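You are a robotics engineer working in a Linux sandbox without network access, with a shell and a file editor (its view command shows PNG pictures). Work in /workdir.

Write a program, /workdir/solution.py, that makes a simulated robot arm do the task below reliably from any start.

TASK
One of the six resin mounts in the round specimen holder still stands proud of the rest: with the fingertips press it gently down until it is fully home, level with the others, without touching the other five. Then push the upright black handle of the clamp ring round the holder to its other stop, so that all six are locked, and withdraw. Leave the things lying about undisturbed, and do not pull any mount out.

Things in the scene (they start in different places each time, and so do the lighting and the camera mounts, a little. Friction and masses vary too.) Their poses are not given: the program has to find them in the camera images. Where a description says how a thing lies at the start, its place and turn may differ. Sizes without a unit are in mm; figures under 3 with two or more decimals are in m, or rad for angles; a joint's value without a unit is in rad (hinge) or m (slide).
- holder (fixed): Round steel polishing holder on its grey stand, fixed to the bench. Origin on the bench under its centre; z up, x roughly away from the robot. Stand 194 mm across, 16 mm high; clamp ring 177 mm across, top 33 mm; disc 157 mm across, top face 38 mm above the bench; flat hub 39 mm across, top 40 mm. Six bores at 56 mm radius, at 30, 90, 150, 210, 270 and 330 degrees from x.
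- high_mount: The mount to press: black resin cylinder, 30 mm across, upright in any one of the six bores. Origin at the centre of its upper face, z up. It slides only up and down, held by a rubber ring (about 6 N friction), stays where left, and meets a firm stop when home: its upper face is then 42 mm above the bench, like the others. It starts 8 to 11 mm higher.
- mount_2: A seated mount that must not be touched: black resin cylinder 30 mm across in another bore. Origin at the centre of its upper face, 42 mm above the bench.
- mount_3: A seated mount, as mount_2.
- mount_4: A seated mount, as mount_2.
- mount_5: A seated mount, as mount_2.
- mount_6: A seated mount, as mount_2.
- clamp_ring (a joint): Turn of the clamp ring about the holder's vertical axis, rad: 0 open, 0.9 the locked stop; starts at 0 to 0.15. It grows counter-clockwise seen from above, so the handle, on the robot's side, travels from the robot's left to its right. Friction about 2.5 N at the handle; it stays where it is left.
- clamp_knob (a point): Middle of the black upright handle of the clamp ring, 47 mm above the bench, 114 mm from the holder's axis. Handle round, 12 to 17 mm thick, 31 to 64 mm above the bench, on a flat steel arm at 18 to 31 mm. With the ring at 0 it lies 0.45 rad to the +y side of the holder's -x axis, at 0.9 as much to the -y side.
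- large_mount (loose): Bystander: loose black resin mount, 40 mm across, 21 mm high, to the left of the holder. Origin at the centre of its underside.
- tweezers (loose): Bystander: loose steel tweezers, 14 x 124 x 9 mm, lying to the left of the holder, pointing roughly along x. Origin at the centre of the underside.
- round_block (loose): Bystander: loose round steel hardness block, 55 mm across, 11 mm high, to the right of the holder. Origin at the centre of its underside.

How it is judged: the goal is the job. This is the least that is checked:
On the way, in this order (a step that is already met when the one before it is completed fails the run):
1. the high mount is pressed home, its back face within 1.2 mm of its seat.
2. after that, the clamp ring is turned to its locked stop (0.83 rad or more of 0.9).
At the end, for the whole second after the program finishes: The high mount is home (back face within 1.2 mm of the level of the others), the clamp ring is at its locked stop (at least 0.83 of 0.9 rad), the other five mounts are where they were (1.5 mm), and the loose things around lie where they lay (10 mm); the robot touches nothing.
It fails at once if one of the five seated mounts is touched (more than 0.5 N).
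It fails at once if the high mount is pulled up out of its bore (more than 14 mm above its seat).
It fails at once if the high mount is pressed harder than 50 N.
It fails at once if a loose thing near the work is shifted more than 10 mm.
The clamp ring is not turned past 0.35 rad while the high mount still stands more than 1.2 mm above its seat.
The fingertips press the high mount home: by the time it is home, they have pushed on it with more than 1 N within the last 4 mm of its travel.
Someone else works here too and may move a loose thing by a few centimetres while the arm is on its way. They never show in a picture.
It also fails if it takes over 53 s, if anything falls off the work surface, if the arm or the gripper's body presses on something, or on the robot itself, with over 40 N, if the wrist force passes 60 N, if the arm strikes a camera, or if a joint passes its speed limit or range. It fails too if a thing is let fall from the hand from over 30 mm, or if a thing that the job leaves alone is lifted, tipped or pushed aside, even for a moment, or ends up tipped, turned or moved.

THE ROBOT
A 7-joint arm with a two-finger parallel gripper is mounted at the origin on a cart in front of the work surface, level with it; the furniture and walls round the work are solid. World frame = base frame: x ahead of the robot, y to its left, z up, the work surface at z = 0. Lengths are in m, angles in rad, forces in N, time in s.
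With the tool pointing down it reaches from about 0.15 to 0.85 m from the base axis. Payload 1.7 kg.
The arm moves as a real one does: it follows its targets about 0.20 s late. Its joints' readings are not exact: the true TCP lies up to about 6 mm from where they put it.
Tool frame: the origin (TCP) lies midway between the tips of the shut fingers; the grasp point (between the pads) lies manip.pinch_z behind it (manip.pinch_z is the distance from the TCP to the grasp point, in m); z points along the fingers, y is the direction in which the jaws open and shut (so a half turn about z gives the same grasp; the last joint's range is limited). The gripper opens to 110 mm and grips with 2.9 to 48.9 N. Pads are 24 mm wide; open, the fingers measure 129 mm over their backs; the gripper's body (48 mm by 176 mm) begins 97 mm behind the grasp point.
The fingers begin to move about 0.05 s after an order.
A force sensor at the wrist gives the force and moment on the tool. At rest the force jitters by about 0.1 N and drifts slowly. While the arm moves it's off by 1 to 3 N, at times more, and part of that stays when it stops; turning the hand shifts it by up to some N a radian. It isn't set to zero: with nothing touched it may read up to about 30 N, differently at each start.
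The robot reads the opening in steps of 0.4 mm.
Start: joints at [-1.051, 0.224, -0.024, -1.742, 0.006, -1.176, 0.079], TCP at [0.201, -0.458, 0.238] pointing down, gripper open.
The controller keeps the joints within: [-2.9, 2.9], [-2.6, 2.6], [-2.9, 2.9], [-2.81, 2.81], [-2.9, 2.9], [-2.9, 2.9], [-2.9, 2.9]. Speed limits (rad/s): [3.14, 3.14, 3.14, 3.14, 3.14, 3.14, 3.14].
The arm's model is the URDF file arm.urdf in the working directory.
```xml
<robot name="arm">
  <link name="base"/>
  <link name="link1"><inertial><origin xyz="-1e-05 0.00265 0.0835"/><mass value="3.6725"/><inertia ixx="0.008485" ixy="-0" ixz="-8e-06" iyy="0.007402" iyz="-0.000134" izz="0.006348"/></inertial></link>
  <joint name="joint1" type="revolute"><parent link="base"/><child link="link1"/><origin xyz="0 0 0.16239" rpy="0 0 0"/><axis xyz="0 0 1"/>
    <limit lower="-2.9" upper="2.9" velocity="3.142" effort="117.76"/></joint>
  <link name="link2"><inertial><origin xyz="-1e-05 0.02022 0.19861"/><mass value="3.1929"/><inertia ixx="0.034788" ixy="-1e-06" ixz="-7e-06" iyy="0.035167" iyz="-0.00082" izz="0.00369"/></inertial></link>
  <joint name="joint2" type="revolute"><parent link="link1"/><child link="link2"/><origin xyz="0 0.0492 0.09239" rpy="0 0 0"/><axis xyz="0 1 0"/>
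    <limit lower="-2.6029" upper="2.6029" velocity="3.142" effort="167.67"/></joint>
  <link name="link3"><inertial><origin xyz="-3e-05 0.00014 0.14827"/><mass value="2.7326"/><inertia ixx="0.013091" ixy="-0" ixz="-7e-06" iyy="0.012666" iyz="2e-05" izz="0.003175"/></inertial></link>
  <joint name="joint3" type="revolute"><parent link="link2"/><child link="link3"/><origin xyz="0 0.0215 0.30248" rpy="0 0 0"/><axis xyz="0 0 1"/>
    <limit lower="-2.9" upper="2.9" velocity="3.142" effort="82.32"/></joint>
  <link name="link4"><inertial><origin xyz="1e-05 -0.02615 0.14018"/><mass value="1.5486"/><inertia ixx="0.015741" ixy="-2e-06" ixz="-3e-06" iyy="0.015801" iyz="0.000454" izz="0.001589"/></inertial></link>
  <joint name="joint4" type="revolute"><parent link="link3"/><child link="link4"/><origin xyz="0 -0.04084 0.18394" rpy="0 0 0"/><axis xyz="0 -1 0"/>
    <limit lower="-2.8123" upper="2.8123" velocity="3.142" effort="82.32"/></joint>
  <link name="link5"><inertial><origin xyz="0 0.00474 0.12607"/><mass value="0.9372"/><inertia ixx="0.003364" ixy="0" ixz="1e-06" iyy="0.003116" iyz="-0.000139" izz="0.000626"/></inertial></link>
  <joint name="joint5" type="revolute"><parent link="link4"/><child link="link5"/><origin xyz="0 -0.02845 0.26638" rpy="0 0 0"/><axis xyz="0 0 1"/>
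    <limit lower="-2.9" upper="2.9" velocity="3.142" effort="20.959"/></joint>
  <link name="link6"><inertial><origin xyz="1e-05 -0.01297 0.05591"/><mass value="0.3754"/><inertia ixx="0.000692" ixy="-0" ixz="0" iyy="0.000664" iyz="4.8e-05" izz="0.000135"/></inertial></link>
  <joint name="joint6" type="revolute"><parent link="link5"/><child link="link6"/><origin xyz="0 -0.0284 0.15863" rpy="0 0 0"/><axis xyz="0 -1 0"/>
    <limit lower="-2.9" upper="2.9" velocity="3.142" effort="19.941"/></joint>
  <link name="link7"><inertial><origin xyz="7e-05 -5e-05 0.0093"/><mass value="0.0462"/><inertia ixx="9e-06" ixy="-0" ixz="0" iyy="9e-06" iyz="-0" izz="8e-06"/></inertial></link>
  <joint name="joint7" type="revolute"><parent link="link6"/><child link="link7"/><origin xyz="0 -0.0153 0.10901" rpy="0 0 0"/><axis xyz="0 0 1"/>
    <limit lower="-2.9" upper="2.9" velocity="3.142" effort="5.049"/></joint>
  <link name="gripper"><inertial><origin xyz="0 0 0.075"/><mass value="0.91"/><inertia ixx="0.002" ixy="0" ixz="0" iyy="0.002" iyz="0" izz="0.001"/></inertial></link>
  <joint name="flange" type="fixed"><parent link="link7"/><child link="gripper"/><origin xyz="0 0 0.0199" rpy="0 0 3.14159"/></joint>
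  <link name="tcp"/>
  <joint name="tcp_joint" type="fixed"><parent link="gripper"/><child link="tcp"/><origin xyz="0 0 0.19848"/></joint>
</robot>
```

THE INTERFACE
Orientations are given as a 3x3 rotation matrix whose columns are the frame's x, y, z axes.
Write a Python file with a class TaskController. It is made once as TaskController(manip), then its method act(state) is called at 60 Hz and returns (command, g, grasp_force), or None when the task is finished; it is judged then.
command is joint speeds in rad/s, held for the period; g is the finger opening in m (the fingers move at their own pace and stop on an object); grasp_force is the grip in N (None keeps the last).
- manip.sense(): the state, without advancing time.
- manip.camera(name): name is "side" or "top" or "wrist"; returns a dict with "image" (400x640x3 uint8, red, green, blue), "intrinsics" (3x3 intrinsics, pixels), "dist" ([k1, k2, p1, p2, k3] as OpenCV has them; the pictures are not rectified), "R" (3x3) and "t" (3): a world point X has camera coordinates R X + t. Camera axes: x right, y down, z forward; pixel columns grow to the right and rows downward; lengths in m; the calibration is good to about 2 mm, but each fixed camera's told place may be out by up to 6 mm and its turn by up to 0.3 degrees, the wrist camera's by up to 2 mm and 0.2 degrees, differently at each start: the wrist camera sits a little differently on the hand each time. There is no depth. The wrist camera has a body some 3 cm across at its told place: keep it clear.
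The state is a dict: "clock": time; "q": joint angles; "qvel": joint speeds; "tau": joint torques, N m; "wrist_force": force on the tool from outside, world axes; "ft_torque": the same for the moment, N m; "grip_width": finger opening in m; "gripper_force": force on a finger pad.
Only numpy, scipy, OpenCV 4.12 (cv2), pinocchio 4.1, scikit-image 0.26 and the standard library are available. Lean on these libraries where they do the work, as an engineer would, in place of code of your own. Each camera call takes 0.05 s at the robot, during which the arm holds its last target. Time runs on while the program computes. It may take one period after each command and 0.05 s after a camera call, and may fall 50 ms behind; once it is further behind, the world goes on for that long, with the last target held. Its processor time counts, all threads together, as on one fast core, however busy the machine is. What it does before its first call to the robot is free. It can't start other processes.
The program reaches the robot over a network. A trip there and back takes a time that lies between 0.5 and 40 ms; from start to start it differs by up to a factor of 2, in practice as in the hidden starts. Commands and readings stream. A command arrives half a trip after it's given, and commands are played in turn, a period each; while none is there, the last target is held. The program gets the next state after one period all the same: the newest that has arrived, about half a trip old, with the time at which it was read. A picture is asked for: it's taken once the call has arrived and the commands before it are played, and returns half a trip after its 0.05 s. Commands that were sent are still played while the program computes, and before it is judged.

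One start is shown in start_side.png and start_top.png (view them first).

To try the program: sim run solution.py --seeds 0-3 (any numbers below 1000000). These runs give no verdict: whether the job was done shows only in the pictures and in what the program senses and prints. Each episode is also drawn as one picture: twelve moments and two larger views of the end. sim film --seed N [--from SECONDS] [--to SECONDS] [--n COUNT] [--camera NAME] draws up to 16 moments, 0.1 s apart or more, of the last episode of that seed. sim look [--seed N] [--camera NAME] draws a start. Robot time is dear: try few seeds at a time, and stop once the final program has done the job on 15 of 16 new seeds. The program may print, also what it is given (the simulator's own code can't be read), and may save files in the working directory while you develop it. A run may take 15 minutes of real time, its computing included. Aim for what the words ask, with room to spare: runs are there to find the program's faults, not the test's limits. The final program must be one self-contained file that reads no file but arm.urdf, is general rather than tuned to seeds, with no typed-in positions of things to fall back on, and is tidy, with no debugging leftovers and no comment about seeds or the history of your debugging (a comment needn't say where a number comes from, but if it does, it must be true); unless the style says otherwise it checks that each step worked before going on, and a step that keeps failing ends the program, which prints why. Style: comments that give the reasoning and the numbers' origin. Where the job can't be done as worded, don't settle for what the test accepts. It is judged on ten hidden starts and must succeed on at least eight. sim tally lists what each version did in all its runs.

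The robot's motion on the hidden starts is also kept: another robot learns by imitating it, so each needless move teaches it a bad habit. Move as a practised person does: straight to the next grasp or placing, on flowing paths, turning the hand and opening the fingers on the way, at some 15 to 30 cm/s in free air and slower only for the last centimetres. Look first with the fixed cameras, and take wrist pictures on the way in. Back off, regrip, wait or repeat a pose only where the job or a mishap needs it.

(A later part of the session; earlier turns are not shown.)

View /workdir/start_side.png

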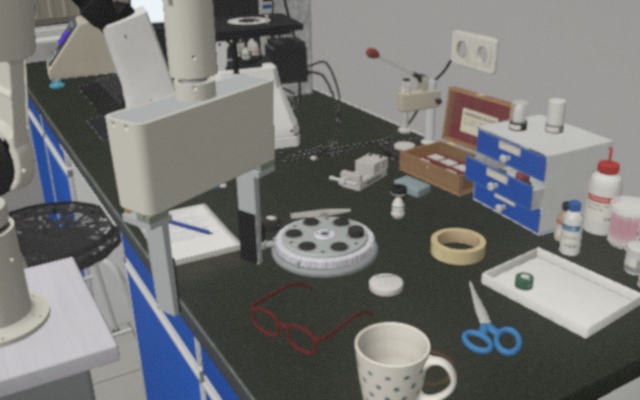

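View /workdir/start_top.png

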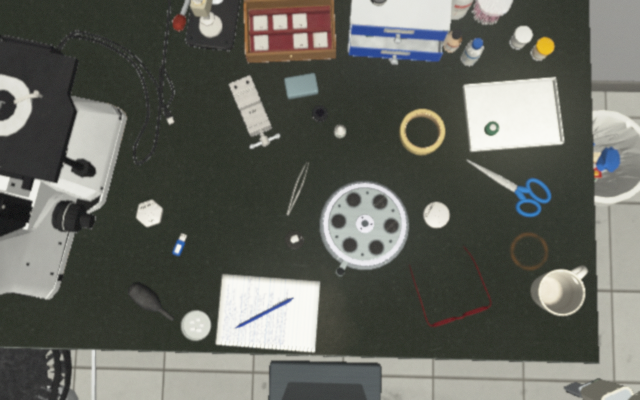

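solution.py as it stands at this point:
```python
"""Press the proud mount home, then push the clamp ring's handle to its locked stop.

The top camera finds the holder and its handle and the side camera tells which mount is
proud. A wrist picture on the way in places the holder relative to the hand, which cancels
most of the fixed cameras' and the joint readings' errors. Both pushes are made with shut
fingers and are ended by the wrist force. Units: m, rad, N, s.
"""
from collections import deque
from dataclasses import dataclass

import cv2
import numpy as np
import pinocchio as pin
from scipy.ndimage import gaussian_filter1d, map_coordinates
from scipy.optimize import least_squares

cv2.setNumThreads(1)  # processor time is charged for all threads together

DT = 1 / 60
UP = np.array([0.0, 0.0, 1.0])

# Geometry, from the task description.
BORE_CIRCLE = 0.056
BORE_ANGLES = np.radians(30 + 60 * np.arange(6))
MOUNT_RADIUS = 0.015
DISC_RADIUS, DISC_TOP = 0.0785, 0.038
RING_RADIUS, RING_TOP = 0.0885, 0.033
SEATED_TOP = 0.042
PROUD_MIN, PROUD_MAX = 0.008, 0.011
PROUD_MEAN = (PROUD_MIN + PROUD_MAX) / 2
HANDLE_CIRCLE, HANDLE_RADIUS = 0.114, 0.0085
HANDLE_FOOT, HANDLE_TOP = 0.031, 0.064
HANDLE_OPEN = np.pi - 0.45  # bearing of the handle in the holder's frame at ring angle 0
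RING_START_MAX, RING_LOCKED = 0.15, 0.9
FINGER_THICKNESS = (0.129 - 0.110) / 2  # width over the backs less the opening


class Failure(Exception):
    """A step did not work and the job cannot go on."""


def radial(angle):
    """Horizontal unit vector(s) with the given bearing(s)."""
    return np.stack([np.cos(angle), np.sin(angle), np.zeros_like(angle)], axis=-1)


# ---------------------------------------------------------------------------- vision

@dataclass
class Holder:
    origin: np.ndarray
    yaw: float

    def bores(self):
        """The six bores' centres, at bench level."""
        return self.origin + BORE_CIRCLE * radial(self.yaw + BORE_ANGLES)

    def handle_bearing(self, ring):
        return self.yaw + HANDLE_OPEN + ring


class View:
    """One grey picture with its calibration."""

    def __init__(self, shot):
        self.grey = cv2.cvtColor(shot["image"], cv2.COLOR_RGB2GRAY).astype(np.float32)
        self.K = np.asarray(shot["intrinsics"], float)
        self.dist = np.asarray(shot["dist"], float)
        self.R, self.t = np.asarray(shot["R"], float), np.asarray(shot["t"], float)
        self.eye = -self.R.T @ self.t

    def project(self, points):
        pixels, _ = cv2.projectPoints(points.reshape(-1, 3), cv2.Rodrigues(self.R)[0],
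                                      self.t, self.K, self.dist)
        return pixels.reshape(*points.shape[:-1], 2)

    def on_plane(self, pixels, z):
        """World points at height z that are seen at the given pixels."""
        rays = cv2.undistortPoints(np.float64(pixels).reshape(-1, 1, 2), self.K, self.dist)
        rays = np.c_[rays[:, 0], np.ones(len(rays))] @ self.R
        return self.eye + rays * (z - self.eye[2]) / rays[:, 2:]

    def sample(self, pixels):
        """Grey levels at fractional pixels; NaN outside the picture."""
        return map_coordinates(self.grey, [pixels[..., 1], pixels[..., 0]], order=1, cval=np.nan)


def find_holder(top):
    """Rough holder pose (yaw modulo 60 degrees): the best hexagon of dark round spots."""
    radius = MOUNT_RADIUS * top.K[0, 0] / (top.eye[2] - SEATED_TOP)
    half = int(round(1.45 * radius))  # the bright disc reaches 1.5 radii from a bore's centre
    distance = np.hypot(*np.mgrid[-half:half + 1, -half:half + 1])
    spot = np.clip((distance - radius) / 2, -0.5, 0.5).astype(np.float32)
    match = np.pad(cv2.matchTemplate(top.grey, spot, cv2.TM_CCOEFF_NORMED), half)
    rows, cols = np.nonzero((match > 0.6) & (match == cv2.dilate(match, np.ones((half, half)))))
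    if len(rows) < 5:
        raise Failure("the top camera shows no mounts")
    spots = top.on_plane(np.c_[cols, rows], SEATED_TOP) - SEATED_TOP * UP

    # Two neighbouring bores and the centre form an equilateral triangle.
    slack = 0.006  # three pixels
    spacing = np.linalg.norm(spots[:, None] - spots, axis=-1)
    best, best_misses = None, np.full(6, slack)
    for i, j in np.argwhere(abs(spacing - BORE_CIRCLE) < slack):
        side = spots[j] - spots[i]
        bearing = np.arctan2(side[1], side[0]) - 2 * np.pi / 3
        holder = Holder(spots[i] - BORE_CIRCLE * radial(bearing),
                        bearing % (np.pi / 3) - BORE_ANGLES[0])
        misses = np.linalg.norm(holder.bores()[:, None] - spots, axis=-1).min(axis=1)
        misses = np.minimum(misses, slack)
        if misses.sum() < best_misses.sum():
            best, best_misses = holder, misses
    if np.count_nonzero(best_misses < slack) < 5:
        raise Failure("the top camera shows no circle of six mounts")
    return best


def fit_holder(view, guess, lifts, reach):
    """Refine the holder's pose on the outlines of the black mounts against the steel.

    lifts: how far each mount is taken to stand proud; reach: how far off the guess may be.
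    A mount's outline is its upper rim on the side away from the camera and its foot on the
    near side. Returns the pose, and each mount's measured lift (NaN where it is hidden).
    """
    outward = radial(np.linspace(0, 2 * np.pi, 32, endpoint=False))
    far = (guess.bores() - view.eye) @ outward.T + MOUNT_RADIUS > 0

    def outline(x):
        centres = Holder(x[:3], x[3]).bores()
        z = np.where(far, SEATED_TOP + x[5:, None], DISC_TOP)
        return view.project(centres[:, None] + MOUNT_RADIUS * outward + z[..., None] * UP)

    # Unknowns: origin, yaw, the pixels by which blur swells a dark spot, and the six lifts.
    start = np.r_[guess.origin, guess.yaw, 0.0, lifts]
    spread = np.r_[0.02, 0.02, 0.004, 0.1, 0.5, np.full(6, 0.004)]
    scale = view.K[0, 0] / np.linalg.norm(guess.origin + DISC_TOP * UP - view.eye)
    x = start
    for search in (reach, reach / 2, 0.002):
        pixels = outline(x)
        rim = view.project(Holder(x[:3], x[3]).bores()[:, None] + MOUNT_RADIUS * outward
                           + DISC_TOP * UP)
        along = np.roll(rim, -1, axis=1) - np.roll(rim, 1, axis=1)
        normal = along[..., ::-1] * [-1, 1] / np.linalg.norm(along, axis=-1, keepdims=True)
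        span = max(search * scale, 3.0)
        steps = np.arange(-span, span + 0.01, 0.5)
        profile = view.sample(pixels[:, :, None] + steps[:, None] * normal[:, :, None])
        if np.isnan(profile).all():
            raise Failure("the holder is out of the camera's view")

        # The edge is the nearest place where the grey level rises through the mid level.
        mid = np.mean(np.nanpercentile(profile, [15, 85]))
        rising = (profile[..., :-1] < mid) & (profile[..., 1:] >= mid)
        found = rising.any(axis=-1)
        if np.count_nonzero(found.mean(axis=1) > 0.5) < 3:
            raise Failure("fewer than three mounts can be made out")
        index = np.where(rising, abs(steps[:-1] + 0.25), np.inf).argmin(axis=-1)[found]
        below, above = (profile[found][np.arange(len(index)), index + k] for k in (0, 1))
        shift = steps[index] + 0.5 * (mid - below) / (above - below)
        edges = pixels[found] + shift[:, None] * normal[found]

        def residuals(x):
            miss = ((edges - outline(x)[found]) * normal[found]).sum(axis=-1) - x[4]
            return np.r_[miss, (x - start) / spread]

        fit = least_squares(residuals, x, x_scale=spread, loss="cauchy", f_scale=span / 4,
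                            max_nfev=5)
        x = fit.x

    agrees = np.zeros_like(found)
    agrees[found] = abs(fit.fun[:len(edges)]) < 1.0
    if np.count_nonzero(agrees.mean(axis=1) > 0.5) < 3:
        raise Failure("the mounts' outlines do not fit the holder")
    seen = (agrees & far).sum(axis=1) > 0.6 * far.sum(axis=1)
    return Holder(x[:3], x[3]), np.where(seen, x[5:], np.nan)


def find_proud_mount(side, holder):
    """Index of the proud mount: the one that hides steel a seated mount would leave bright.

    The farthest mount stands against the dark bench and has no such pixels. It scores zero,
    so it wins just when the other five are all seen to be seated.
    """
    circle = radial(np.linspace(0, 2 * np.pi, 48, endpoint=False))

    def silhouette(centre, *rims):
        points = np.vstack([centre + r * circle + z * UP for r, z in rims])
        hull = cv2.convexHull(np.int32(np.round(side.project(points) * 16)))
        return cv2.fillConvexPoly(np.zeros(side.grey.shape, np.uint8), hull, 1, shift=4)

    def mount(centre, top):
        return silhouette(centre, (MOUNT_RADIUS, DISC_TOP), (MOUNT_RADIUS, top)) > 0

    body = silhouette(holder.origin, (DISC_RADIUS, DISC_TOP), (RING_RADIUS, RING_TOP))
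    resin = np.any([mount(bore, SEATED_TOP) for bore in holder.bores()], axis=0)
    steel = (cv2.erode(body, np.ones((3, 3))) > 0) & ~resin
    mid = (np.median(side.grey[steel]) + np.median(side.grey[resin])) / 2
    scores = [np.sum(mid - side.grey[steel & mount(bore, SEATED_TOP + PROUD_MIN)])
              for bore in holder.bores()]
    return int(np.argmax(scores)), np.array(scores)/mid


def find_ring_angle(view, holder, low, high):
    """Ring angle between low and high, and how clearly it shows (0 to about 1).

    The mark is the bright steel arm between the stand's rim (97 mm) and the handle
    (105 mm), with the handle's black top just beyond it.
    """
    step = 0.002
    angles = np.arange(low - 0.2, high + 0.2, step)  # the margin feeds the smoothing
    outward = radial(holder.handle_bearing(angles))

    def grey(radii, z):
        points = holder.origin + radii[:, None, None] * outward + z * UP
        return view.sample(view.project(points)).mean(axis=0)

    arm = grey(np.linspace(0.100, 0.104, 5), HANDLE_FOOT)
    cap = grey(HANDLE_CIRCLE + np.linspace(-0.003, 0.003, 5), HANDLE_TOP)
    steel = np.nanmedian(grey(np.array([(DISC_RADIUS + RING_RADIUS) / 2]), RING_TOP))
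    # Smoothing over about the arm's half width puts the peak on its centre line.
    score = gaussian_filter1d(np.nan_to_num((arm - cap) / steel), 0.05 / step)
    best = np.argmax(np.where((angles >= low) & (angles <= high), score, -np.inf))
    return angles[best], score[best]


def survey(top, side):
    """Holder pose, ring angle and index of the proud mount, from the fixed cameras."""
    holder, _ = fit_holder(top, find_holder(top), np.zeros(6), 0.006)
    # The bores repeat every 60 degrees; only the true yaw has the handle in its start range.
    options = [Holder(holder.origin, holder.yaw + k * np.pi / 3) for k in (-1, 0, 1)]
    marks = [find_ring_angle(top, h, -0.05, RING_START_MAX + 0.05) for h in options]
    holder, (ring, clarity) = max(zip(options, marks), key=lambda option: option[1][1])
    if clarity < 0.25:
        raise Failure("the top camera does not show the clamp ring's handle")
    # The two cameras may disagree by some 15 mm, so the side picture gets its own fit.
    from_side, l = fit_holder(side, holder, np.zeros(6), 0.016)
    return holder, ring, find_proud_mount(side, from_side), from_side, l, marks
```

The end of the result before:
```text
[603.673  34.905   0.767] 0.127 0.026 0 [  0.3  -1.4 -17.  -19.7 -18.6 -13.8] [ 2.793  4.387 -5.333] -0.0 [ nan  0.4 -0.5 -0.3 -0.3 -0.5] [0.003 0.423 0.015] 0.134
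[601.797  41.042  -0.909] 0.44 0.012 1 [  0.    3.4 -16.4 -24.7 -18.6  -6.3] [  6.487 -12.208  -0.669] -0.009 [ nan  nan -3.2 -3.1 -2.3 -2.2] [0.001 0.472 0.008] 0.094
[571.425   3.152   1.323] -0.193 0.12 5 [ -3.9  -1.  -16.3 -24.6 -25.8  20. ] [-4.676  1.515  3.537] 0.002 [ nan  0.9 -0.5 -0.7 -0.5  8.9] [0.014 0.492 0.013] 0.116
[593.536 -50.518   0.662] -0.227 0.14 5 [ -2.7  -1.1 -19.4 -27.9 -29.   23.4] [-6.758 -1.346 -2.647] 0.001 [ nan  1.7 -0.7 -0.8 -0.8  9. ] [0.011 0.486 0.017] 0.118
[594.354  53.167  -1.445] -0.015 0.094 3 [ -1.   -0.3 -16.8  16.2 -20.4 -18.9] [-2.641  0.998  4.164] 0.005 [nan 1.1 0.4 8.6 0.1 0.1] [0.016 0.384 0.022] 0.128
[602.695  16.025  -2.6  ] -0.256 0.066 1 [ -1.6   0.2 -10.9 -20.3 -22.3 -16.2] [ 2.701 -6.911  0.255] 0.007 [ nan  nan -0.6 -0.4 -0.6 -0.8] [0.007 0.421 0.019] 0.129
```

```bash
cd /workdir; python3 - <<'E'
import pickle,glob,time,numpy as np
from solution import *
np.set_printoptions(precision=1,suppress=True,linewidth=200)
for f in sorted(glob.glob('d/p0*')):
    d=pickle.load(open(f,'rb'))
    side=View(d['side'])
    h,r,(k,sc),fs,l,m=survey(View(d['top']),side)
    out=[]
    for b in fs.bores():
        a=np.arctan2(*(side.eye-b)[1::-1])+np.linspace(-.8,.8,11)
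        P=b+MOUNT_RADIUS*radial(a)[:,None]+np.linspace(.043,.048,4)[:,None]*UP
        out.append(side.sample(side.project(P)).mean())
    print(k,np.array(out))
model=pin.buildModelFromUrdf('arm.urdf');data=model.createData()
pin.framesForwardKinematics(model,data,d['st']['q']);T=data.oMf[model.getFrameId('tcp')]
np.set_printoptions(precision=4)
print(T); w=View(d['wrist']); print(T.actInv(w.eye), w.project(T.translation))
E
```

```text
0 [45.8 68.4 67.3 65.9 65.8 73.3]
1 [63.9 49.9 64.2 64.7 64.5 73.1]
5 [61.5 69.5 62.3 61.7 61.8 45.3]
5 [65.5 59.9 57.7 57.3 58.  39.2]
3 [57.7 60.1 60.1 39.9 58.5 65. ]
1 [67.  52.9 71.7 65.8 67.4 67.7]
  R =
    0.403014    -0.915194 -1.77163e-05
   -0.915194    -0.403014   0.00017575
-0.000167986  -5.4616e-05           -1
  p =  0.201505 -0.457536  0.238439

[ 0.0753  0.0016 -0.1792] [318.8749 259.5628]
```

```bash
cd /workdir; python3 - <<'E'
s=open('solution.py').read()
a=s.index('def find_proud_mount'); b=s.index('def find_ring_angle')
s=s[:a]+'''def find_proud_mount(side, holder):
    """Index of the proud mount in the side picture, from two cues.

    It hides steel that a seated mount leaves bright; and, which also works for the farthest
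    mounts that stand against the dark bench, it shows its shaded wall where a seated mount
    shows its lit face.
    """
    circle = radial(np.linspace(0, 2 * np.pi, 48, endpoint=False))

    def silhouette(centre, *rims):
        points = np.vstack([centre + r * circle + z * UP for r, z in rims])
        hull = cv2.convexHull(np.int32(np.round(side.project(points) * 16)))
        return cv2.fillConvexPoly(np.zeros(side.grey.shape, np.uint8), hull, 1, shift=4)

    def mount(centre, top):
        return silhouette(centre, (MOUNT_RADIUS, DISC_TOP), (MOUNT_RADIUS, top)) > 0

    body = silhouette(holder.origin, (DISC_RADIUS, DISC_TOP), (RING_RADIUS, RING_TOP))
    resin = np.any([mount(bore, SEATED_TOP) for bore in holder.bores()], axis=0)
    steel = (cv2.erode(body, np.ones((3, 3))) > 0) & ~resin
    bright, dark = np.median(side.grey[steel]), np.median(side.grey[resin])
    scores = []
    for bore in holder.bores():
        crescent = mount(bore, SEATED_TOP + PROUD_MIN) & ~resin
        hidden = np.sum((bright + dark) / 2 - side.grey[crescent & steel]) / crescent.sum()
        to_eye = side.eye - bore
        facing = radial(np.arctan2(to_eye[1], to_eye[0]) + np.linspace(-0.8, 0.8, 11))
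        heights = SEATED_TOP + PROUD_MIN * np.linspace(0.125, 0.75, 4)
        wall = side.sample(side.project(bore + MOUNT_RADIUS * facing + heights[:, None, None] * UP))
        scores.append(hidden / (bright - dark) - wall.mean() / dark)
    return int(np.argmax(scores))


'''+s[b:]
s=s.replace('''    from_side, l = fit_holder(side, holder, np.zeros(6), 0.016)
    return holder, ring, find_proud_mount(side, from_side), from_side, l, marks
''','''    from_side, _ = fit_holder(side, holder, np.zeros(6), 0.016)
    return holder, ring, find_proud_mount(side, from_side)


# ---------------------------------------------------------------------------- motion

def bezier(*controls):
    """Points along the Bezier curve with the given control points."""
    s = np.linspace(0, 1, 200)[:, None]
    while len(controls) > 1:
        controls = [(1 - s) * a + s * b for a, b in zip(controls, controls[1:])]
    return controls[0]


def schedule(path, limit, start_speed=0.0, end_speed=0.0):
    """One point of the path per period, as fast as speed limit and acceleration allow."""
    chords = np.diff(path, axis=0)
    lengths = np.linalg.norm(chords, axis=1)
    turn = np.linalg.norm(np.diff(chords / lengths[:, None], axis=0), axis=1)
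    cornering = np.sqrt(ACCELERATION * lengths[1:] / (turn + 1e-9))
    speed = np.minimum(np.r_[start_speed, cornering, end_speed], limit)
    for i, length in enumerate(lengths):
        speed[i + 1] = min(speed[i + 1], np.sqrt(speed[i] ** 2 + 2 * ACCELERATION * length))
    for i, length in reversed(list(enumerate(lengths))):
        speed[i] = min(speed[i], np.sqrt(speed[i + 1] ** 2 + 2 * ACCELERATION * length))
    times = np.r_[0, np.cumsum(2 * lengths / (speed[1:] + speed[:-1]))]
    ticks = np.linspace(0, times[-1], int(np.ceil(times[-1] / DT)) + 1)[1:]
    return np.stack([np.interp(ticks, times, axis) for axis in path.T], axis=1)


def ease(start, end, count):
    """count values going smoothly from start to end."""
    return start + (end - start) * (1 - np.cos(np.linspace(0, np.pi, count))) / 2


class Arm:
    """Turns targets for the downward-pointing hand into joint speeds.

    The hand's heading is the bearing of its x axis, the side on which the camera sits.
    point and heading are the targets; the real arm follows them about 0.2 s late.
    """

    def __init__(self):
        self.model = pin.buildModelFromUrdf("arm.urdf")
        self.data = self.model.createData()
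        self.tcp = self.model.getFrameId("tcp")

    def begin(self, q):
        self.q = np.array(q, float)
        pose = self.pose(self.q)
        self.point = pose.translation
        self.heading = np.arctan2(pose.rotation[1, 0], pose.rotation[0, 0])

    def pose(self, q):
        pin.framesForwardKinematics(self.model, self.data, np.asarray(q, float))
        return self.data.oMf[self.tcp].copy()

    def step(self, point, heading):
        """Joint speeds that bring the target to the given pose within one period."""
        self.point, self.heading = point, heading
        x = radial(heading)
        rotation = np.column_stack([x, np.cross(-UP, x), -UP])
        pose = self.pose(self.q)
        error = np.r_[point - pose.translation, pin.log3(rotation @ pose.rotation.T)]
        J = pin.computeFrameJacobian(self.model, self.data, self.q, self.tcp,
                                     pin.LOCAL_WORLD_ALIGNED)
        speeds = J.T @ np.linalg.solve(J @ J.T + 1e-6 * np.eye(6), error) / DT
        speeds /= max(1.0, abs(speeds).max() / JOINT_SPEED)
        self.q += speeds * DT
        return speeds


# ---------------------------------------------------------------------------- the job

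class TaskController:
    def __init__(self, manip):
        self.manip = manip
        self.arm = Arm()
        self.state = None
        self.forces = deque(maxlen=12)
        self.job = self.run()

    def act(self, state):
        self.state = state
        self.forces.append(state["wrist_force"])
        try:
            return next(self.job), 0.0, GRIP_FORCE
        except StopIteration:
            return None

    def view(self, name):
        return View(self.manip.camera(name))

    def tip(self):
        return self.arm.pose(self.state["q"]).translation

    def force(self, count=3):
        return np.mean(list(self.forces)[-count:], axis=0)

    def move(self, points, heading):
        for point, h in zip(points, ease(self.arm.heading, heading, len(points))):
            yield self.arm.step(point, h)

    def run(self):
        arm=self.arm
        arm.begin(self.state["q"])
        holder, ring, k = survey(self.view("top"), self.view("side"))
        print(holder,ring,k)
        heading=holder.handle_bearing(ring)-np.pi-0.25
        goal=holder.bores()[k]+0.063*UP
        pts=schedule(bezier(arm.point,goal+0.13*UP,goal),0.28,0,0.02)
        hs=ease(arm.heading,heading,len(pts))
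        marks=[0.22,0.14,0.08]
        for p,h in zip(pts,hs):
            yield arm.step(p,h)
            if np.linalg.norm(p-goal)<marks[0]:
                marks.pop(0)
                try:
                    h2,l=fit_holder(self.view('wrist'),holder,np.eye(6)[k]*PROUD_MEAN,0.016)
                    print(h2,l*1e3)
                except Failure as e: print(e)
                if not marks: break
        holder=h2
        goal=holder.bores()[k]+0.063*UP
        yield from self.move(schedule(bezier(arm.point,goal+0.03*UP,goal),0.28,0.2,0.02),heading)
        for i in range(12): yield arm.step(arm.point-0.02*DT*UP,heading)
        f0=self.force()
        while (self.force()-f0)[2]<3 and arm.point[2]>.035: yield arm.step(arm.point-0.02*DT*UP,heading)
        while (self.force()-f0)[2]<13 and arm.point[2]>.03: yield arm.step(arm.point-0.005*DT*UP,heading)
        for i in range(30): yield arm.step(arm.point,heading)
        z=self.tip()[2]
        c=holder.origin*[1,1,0]+(z+.002)*UP
        a=holder.handle_bearing(ring)-0.25
        goal=c+HANDLE_CIRCLE*radial(a)
        yield from self.move(schedule(bezier(arm.point,arm.point+.07*UP,goal+0.07*UP,goal),0.28),heading)
        for i in range(15): yield arm.step(arm.point,heading)
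        f0=self.force()
        end=holder.handle_bearing(.9)-.158
        while a<end+.1 and -(self.force()-f0)@radial(a+np.pi/2)<9:
            a+=DT*np.clip(3*(end-a),.08,.5)
            yield arm.step(c+HANDLE_CIRCLE*radial(a),a-np.pi)
        for i in range(30): yield arm.step(arm.point,arm.heading)
        d=self.tip()-c
        print('end',a-end,np.arctan2(d[1],d[0])%(2*np.pi)-end)
        back=arm.point-.012*radial(a+np.pi/2)
        yield from self.move(schedule(bezier(arm.point,back,back+.02*UP,back+.1*UP),0.28),arm.heading)
        for i in range(20): yield arm.step(arm.point,arm.heading)
        w=self.view('wrist');self.view('side');self.view('top')
        h2,l=fit_holder(w,holder,np.zeros(6),0.008)
        print(h2,l*1e3,find_ring_angle(w,h2,0,1))
''')
s=s.replace('''

class Failure''','''ACCELERATION=0.8
JOINT_SPEED=2.0
GRIP_FORCE=20.0


class Failure''')
open('solution.py','w').write(s)
E
cat > wrap.txt <<'E'


import pickle as _pk, time as _tm
_Base=TaskController
class _M:
    def __init__(s,m,log): s.m=m; s.log=log; s.pinch_z=m.pinch_z
    def camera(s,n):
        c=s.m.camera(n); s.log['cam'].append((n,len(s.log['st']),c)); return c
    def sense(s): return s.m.sense()
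class TaskController(_Base):
    def __init__(s,m):
        s.log={'cam':[],'st':[],'cmd':[]}
        np.set_printoptions(precision=4,suppress=True,linewidth=200)
        super().__init__(_M(m,s.log))
    def act(s,st):
        r=super().act(st)
        s.log['st'].append(st); s.log['cmd'].append(np.r_[s.arm.point,s.arm.heading,s.arm.q])
        if r is None:
            for n in ('side','wrist'): s.manip.camera(n)
            f='d/r_%d_%d.pkl'%(_tm.time(),abs(s.log['st'][0]['wrist_force'][0])*1e4); print(f)
            _pk.dump(s.log,open(f,'wb'))
        return r
E
cat solution.py wrap.txt > dev.py; sim run dev.py --seeds 0-1; python3 -c "import matplotlib; print(1)"; ls pics
```

```text
seed 0: ran (13.83 s)
  peaks (forces smoothed over 0.04 s; joint_speed as a share of its limit): {'wrist_N': 19.01, 'joint_speed': 0.18}
  printed:
    Holder(origin=array([ 0.5935, -0.0505,  0.0007]), yaw=np.float64(-0.22736190585650437)) 0.14000000000000035 5
    Holder(origin=array([ 0.5924, -0.0546,  0.0042]), yaw=np.float64(-0.22233326355367894)) [    nan -1.5151 -1.7709 -1.5791 -1.3406  9.2008]
    Holder(origin=array([ 0.5929, -0.0543,  0.0042]), yaw=np.float64(-0.22296285943504254)) [-1.1547 -1.3994 -1.6392 -1.6074 -1.6936  8.7965]
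    Holder(origin=array([ 0.5931, -0.0542,  0.0042]), yaw=np.float64(-0.22373622360079187)) [-0.9265 -1.2658 -1.5934     nan -1.4948  8.6986]
    end 0.04937129743397817 0.0027157355265785554
    Holder(origin=array([ 0.5932, -0.0539,  0.0044]), yaw=np.float64(-0.22395833193533657)) [    nan     nan -1.7745 -0.6326 -0.6557     nan] (np.float64(0.898000000000001), np.float32(0.49565834))
    d/r_1799188483_41664.pkl
seed 1: stopped at 2.86 s: the program stopped with an error, or used up its computing time (2.86 s)
  peaks (forces smoothed over 0.04 s; joint_speed as a share of its limit): {'wrist_N': 1.16, 'joint_speed': 0.12}
  printed:
    Traceback (most recent call last):
      File "/workdir/dev.py", line 411, in act
        r=super().act(st)
      File "/workdir/dev.py", line 332, in act
        return next(self.job), 0.0, GRIP_FORCE
               ~~~~^^^^^^^^^^
      File "/workdir/dev.py", line 368, in run
        holder=h2
               ^^
    UnboundLocalError: cannot access local variable 'h2' where it is not associated with a value
    Holder(origin=array([ 0.6018,  0.041 , -0.0009]), yaw=np.float64(0.4399821482207713)) 0.012000000000000233 1
    the mounts' outlines do not fit the holder
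    the mounts' outlines do not fit the holder
    the mounts' outlines do not fit the holder
seed 0 drawn, picture: /workdir/pics/film_8_0.png
seed 1 drawn, picture: /workdir/pics/film_8_1.png
2 run
film_8_0.png
film_8_1.png
Traceback (most recent call last):
  File "<string>", line 1, in <module>
    import matplotlib; print(1)
    ^^^^^^^^^^^^^^^^^
ModuleNotFoundError: No module named 'matplotlib'
```

```bash
cd /workdir; cat > an.py <<'E'
import pickle,sys,cv2,numpy as np
from solution import Arm
np.set_printoptions(precision=1,suppress=True,linewidth=200,floatmode='fixed')
L=pickle.load(open(sys.argv[1],'rb'));A=Arm()
n=int(sys.argv[2]) if len(sys.argv)>2 else 6
f0=L['st'][0]['wrist_force']
if n:
  for i in range(0,len(L['st']),n):
    s=L['st'][i];c=L['cmd'][i];p=A.pose(s['q']).translation
    print(i,'%.2f'%s['clock'],p*1e3,(c[:3]-p)*1e3,s['wrist_force']-f0,'%.1f'%(s['grip_width']*1e3))
I=[c['image'] for n,i,c in L['cam'][2:8]]
while len(I)%3: I.append(I[0]*0)
cv2.imwrite('a.png',np.vstack([np.hstack(I[i:i+3]) for i in range(0,len(I),3)])[...,::-1])
E
python3 an.py d/r_*_41664.pkl
```

View /workdir/a.png

View /workdir/pics/film_8_0.png

```text
0 0.00 [ 201.5 -457.5  238.4] [ 0.6  0.5 -0.1] [0.0 0.0 0.0] 110.4
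6 0.27 [ 201.5 -457.6  238.5] [ 4.2  3.6 -0.5] [-0.0 -0.1 -0.0] 110.1
12 0.37 [ 201.9 -457.4  238.7] [13.9 12.0 -1.8] [-0.5  0.4  0.2] 99.0
18 0.47 [ 204.9 -455.3  238.8] [27.0 23.7 -3.7] [-0.7 -0.6 -0.1] 83.8
24 0.57 [ 212.8 -448.3  237.6] [40.0 34.4 -4.9] [-0.6  0.8 -1.8] 67.8
30 0.67 [ 226.9 -436.4  235.9] [47.1 40.6 -5.9] [-0.8  0.4  0.7] 51.5
36 0.77 [ 245.4 -420.9  233.8] [49.7 43.1 -6.8] [-2.9 -0.7  2.1] 35.5
42 0.87 [ 265.9 -403.6  231.4] [50.4 43.9 -7.5] [-0.8 -0.9 -0.9] 19.5
48 0.97 [ 286.9 -385.8  228.7] [50.6 44.1 -8.1] [-2.1 -1.0 -1.4] 4.3
54 1.07 [ 308.0 -367.9  225.7] [50.6 44.2 -8.8] [-0.8  2.2 -0.0] 0.4
60 1.17 [ 329.1 -349.9  222.7] [50.6 44.1 -9.8] [ 0.2 -0.3 -1.0] 0.4
66 1.27 [ 350.2 -331.9  219.9] [ 50.5  44.1 -11.2] [-1.4  0.4  0.0] 0.4
72 1.37 [ 371.3 -313.9  216.1] [ 50.5  44.0 -12.1] [-0.8  2.6 -1.1] 0.4
78 1.47 [ 391.4 -295.5  211.3] [ 51.3  43.4 -12.3] [-0.6 -0.0 -0.7] 0.4
84 1.57 [ 412.2 -277.5  206.7] [ 51.4  43.2 -13.3] [-2.0  0.3  0.1] 0.4
90 1.67 [ 433.2 -259.7  201.8] [ 51.2  43.2 -14.6] [-0.1 -0.9  0.2] 0.4
96 1.86 [ 472.9 -225.8  191.2] [ 32.1  26.8 -10.8] [ 0.9 -0.8 -0.6] 0.4
102 1.96 [ 487.4 -212.8  186.5] [ 38.1  31.3 -13.9] [-0.1 -0.5 -0.4] 0.4
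108 2.06 [ 499.7 -203.6  182.4] [ 46.0  39.3 -18.5] [-1.8 -0.4  0.3] 0.4
114 2.25 [ 536.1 -173.6  168.4] [ 29.5  26.2 -14.6] [-0.4  0.1  1.4] 0.4
120 2.35 [ 551.1 -159.6  160.9] [ 33.8  28.6 -19.0] [-1.0  0.9 -1.1] 0.4
126 2.45 [ 561.9 -150.9  155.3] [ 41.2  35.5 -27.8] [-2.6  0.6 -0.1] 0.4
132 2.64 [ 592.6 -125.2  136.0] [ 24.7  20.4 -24.4] [-0.7  0.7 -0.9] 0.4
138 2.74 [ 601.3 -117.1  127.9] [ 27.5  20.8 -35.7] [-1.8  1.3 -1.3] 0.4
144 2.84 [ 612.9 -109.8  116.8] [ 20.5  16.9 -40.0] [-2.1 -0.4  0.8] 0.4
150 2.94 [ 623.9 -101.3  100.4] [ 10.2   9.0 -32.1] [-0.3  1.3 -0.3] 0.4
156 3.04 [630.0 -95.6  84.2] [  4.2   3.3 -18.3] [-1.7  0.3  0.7] 0.4
162 3.14 [633.0 -92.9  73.7] [ 1.1  0.7 -9.8] [-1.8  0.1 -0.5] 0.4
168 3.24 [634.5 -92.0  68.9] [-0.4 -0.2 -7.0] [-1.6 -0.1  0.1] 0.4
174 3.34 [634.8 -92.2  66.2] [-0.6 -0.0 -6.3] [-1.9 -0.3 -0.3] 0.4
180 3.44 [634.7 -92.5  63.9] [-0.5  0.2 -6.0] [-2.2  0.0  0.3] 0.4
186 3.54 [634.6 -92.5  61.5] [-0.4  0.2 -5.7] [-1.9  0.2 -0.7] 0.4
192 3.64 [634.4 -92.4  59.2] [-0.3  0.2 -5.3] [-2.4 -0.1 -0.9] 0.4
198 3.74 [634.3 -92.4  57.0] [-0.2  0.1 -5.1] [-2.1 -0.1 -0.3] 0.4
204 3.84 [634.3 -92.4  54.9] [-0.1  0.1 -5.0] [-1.7  0.1  0.1] 0.4
210 3.94 [634.3 -92.4  53.6] [-0.2  0.1 -4.5] [-4.5  1.0  5.3] 0.4
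216 4.04 [634.3 -92.4  51.9] [-0.2  0.1 -3.2] [-4.0  0.8  5.9] 0.4
222 4.14 [634.3 -92.4  50.6] [-0.2  0.1 -2.5] [-3.9  0.3  5.3] 0.4
228 4.24 [634.3 -92.4  49.9] [-0.2  0.1 -2.3] [-3.7  0.6  5.6] 0.4
234 4.34 [634.3 -92.4  49.3] [-0.2  0.1 -2.2] [-3.9  0.6  5.1] 0.4
240 4.44 [634.3 -92.4  48.8] [-0.2  0.1 -2.2] [-3.8  0.7  5.2] 0.4
246 4.54 [634.3 -92.4  48.3] [-0.2  0.1 -2.2] [-3.8  0.8  5.2] 0.4
252 4.64 [634.3 -92.4  47.8] [-0.2  0.1 -2.2] [-3.7  0.6  5.3] 0.4
258 4.74 [634.3 -92.4  47.3] [-0.2  0.1 -2.2] [-3.9  0.5  5.5] 0.4
264 4.84 [634.3 -92.3  46.8] [-0.2  0.1 -2.2] [-4.0  0.6  5.4] 0.4
270 4.94 [634.3 -92.3  46.3] [-0.2  0.1 -2.2] [-3.7  0.8  5.5] 0.4
276 5.04 [634.3 -92.3  45.8] [-0.2  0.1 -2.2] [-4.1  0.5  5.2] 0.4
282 5.14 [634.3 -92.3  45.3] [-0.2  0.1 -2.2] [-4.4  0.4  4.8] 0.4
288 5.24 [634.4 -92.3  44.8] [-0.2  0.1 -2.2] [-4.0  0.3  5.6] 0.4
294 5.34 [634.4 -92.3  44.3] [-0.2  0.1 -2.2] [-4.0  0.6  5.4] 0.4
300 5.44 [634.4 -92.3  44.0] [-0.2  0.1 -2.4] [-4.9  1.0  8.8] 0.4
306 5.54 [634.4 -92.3  44.0] [-0.2  0.1 -2.8] [-5.5  1.1 10.7] 0.4
312 5.64 [634.4 -92.4  44.0] [-0.2  0.1 -3.2] [-6.8  1.5 13.2] 0.4
318 5.74 [634.4 -92.4  43.9] [-0.2  0.1 -3.1] [-7.6  1.7 15.7] 0.4
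324 5.84 [634.4 -92.4  43.9] [-0.2  0.1 -3.1] [-8.0  1.8 17.0] 0.4
330 5.94 [634.4 -92.4  43.9] [-0.2  0.1 -3.1] [-8.4  1.9 17.5] 0.4
336 6.04 [634.4 -92.4  43.9] [-0.2  0.1 -3.1] [-8.4  1.9 17.7] 0.4
342 6.14 [634.4 -92.4  43.9] [-0.2  0.1 -2.4] [-8.5  1.9 17.7] 0.4
348 6.24 [634.4 -92.4  43.9] [-0.6  0.5  3.9] [-8.5  2.0 17.7] 0.4
354 6.34 [634.4 -92.4  43.9] [-4.2  3.9 17.3] [-7.1  1.6 13.1] 0.4
360 6.44 [633.7 -92.3  45.6] [-13.2  13.3  30.4] [-2.0  0.0 -1.5] 0.4
366 6.54 [629.9 -90.1  55.0] [-25.7  27.1  33.1] [-2.7 -1.7 -0.7] 0.4
372 6.64 [623.0 -82.8  69.2] [-38.1  38.5  25.3] [-0.8 -1.0  0.2] 0.4
378 6.74 [610.1 -69.7  82.1] [-45.1  44.7  13.7] [-1.4 -0.8  1.0] 0.4
384 6.84 [592.7 -52.6  90.8] [-47.3  46.8   1.0] [-0.7 -1.0  1.7] 0.4
390 6.94 [573.9 -33.8  94.4] [-45.7  44.7 -12.4] [-1.9  0.4  1.4] 0.4
396 7.04 [554.8 -14.7  92.7] [-37.2  35.9 -24.0] [-2.1 -0.8  1.3] 0.4
402 7.14 [537.4   2.9  85.6] [-24.4  22.7 -30.9] [-2.9  1.3  2.6] 0.4
408 7.24 [524.4  16.4  74.3] [-12.0   9.8 -27.4] [-2.3  1.4 -1.4] 0.4
414 7.34 [516.9  23.1  62.5] [ -4.6   3.1 -16.6] [-0.9 -0.1  0.0] 0.4
420 7.44 [513.8  25.5  53.1] [-1.4  0.7 -7.2] [-2.6  1.2 -1.0] 0.4
426 7.54 [513.0  25.9  48.6] [-0.6  0.3 -2.7] [-1.6  0.7 -0.4] 0.4
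432 7.64 [513.0  26.0  47.1] [-4.5 -3.8 -1.2] [-1.8  0.2 -0.2] 0.4
438 7.74 [512.3  25.3  46.3] [-7.6 -7.5 -0.4] [-1.9  0.8 -0.1] 0.4
444 7.84 [509.3  22.7  45.3] [-8.0 -9.4  0.6] [-1.7  0.5  0.2] 0.4
450 7.94 [506.0  19.2  45.2] [ -8.0 -10.6   0.7] [-1.8  2.2  0.7] 0.4
456 8.04 [503.2  15.9  45.3] [ -8.3 -12.2   0.6] [-1.3  2.3 -2.2] 0.4
462 8.14 [500.0  11.4  45.3] [ -7.8 -12.6   0.6] [-2.4  1.4 -1.6] 0.4
468 8.24 [496.9   6.6  45.3] [ -7.2 -12.9   0.6] [-1.4  1.9 -1.2] 0.4
474 8.34 [494.0   1.7  45.3] [ -6.6 -13.2   0.6] [-2.2  0.8 -0.5] 0.4
480 8.44 [491.4  -3.3  45.3] [ -6.0 -13.5   0.6] [-2.7  0.9 -1.8] 0.4
486 8.54 [489.1  -8.5  45.3] [ -5.4 -13.8   0.6] [-1.9  1.6 -2.3] 0.4
492 8.64 [487.0 -13.8  45.3] [ -4.8 -14.1   0.6] [-2.4 -0.4 -2.3] 0.4
498 8.74 [485.1 -19.1  45.3] [ -4.1 -14.3   0.6] [-1.3  1.4 -1.6] 0.4
504 8.84 [483.6 -24.6  45.3] [ -3.4 -14.5   0.6] [-3.3  1.4 -2.6] 0.4
510 8.94 [482.2 -30.1  45.3] [ -2.8 -14.6   0.6] [-4.2  0.4 -2.1] 0.4
516 9.04 [481.2 -35.6  45.3] [ -2.0 -13.6   0.6] [-3.7  0.4 -0.9] 0.4
522 9.14 [480.5 -41.1  45.3] [ -1.4 -11.5   0.6] [-3.1  0.7 -0.6] 0.4
528 9.24 [480.1 -46.0  45.3] [-1.0 -9.1  0.7] [-4.4  0.8 -1.1] 0.4
534 9.34 [479.9 -49.9  45.3] [-0.8 -7.0  0.6] [-3.9  0.7 -1.0] 0.4
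540 9.44 [479.8 -52.9  45.4] [-0.6 -5.4  0.6] [-4.4  0.7 -1.4] 0.4
546 9.54 [479.7 -55.2  45.5] [-0.5 -4.1  0.4] [-3.7  0.3 -2.6] 0.4
552 9.64 [479.6 -57.0  45.6] [-0.3 -3.1  0.3] [-3.2 -0.4 -1.3] 0.4
558 9.74 [479.5 -58.4  45.7] [-0.2 -2.7  0.2] [-3.9  0.0 -1.7] 0.4
564 9.84 [479.5 -59.5  45.8] [-0.1 -2.5  0.1] [-3.9  0.3 -1.1] 0.4
570 9.94 [479.5 -60.6  45.9] [-0.1 -2.3 -0.0] [-4.2  0.5 -1.6] 0.4
576 10.04 [479.5 -61.6  46.0] [ 0.0 -2.3 -0.1] [-4.2  0.6 -1.7] 0.4
582 10.14 [479.4 -61.9  46.0] [ 0.1 -2.9 -0.1] [-4.4  3.4 -2.5] 0.4
588 10.24 [479.4 -62.0  46.0] [ 0.3 -3.7 -0.1] [-5.5  5.3 -2.3] 0.4
594 10.34 [479.3 -62.1  46.0] [ 0.4 -4.5 -0.1] [-5.6  6.6 -2.9] 0.4
600 10.44 [479.2 -62.1  46.1] [ 0.6 -5.3 -0.1] [-6.2  9.1 -2.9] 0.4
606 10.54 [479.2 -62.2  46.0] [ 0.7 -5.4 -0.1] [-6.6 10.5 -1.5] 0.4
612 10.64 [479.1 -62.3  46.0] [ 0.8 -5.3 -0.1] [-7.4 11.5 -0.5] 0.4
618 10.74 [479.1 -62.3  46.0] [ 0.8 -5.3 -0.1] [-7.7 12.3  0.0] 0.4
624 10.84 [479.1 -62.3  46.0] [ 0.8 -5.3 -0.1] [-7.9 12.5 -0.1] 0.4
630 10.94 [479.1 -62.3  46.0] [ 0.8 -5.3 -0.1] [-7.9 12.5  0.1] 0.4
636 11.04 [479.1 -62.3  46.0] [ 0.5 -2.6  0.3] [-8.0 12.6  0.0] 0.4
642 11.14 [479.1 -62.3  46.0] [-0.1  2.7  6.9] [-8.0 12.3  0.1] 0.4
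648 11.24 [479.0 -62.1  46.3] [-0.4  5.2 22.5] [-4.2  5.6 -7.2] 0.4
654 11.34 [477.0 -62.1  50.6] [ 1.5  6.1 42.2] [-6.0 -2.5 -1.6] 0.4
660 11.44 [476.1 -60.1  63.4] [ 2.4  4.4 54.4] [-5.7 -3.8 -2.9] 0.4
666 11.54 [476.8 -58.5  83.9] [ 1.6  2.8 51.0] [-5.5 -4.0 -2.2] 0.4
672 11.64 [477.7 -58.0 106.9] [ 0.7  2.4 37.2] [-5.2 -3.7  2.7] 0.4
678 11.74 [478.3 -57.9 126.1] [ 0.2  2.2 19.8] [-4.7 -5.0  0.8] 0.4
684 11.84 [478.4 -57.5 138.3] [0.0 1.9 7.6] [-6.0 -3.3  0.8] 0.4
690 11.94 [478.3 -56.9 143.3] [0.2 1.2 2.6] [-4.7 -2.7  0.1] 0.4
696 12.04 [477.9 -56.3 144.5] [0.5 0.7 1.4] [-5.6 -2.8 -0.4] 0.4
```

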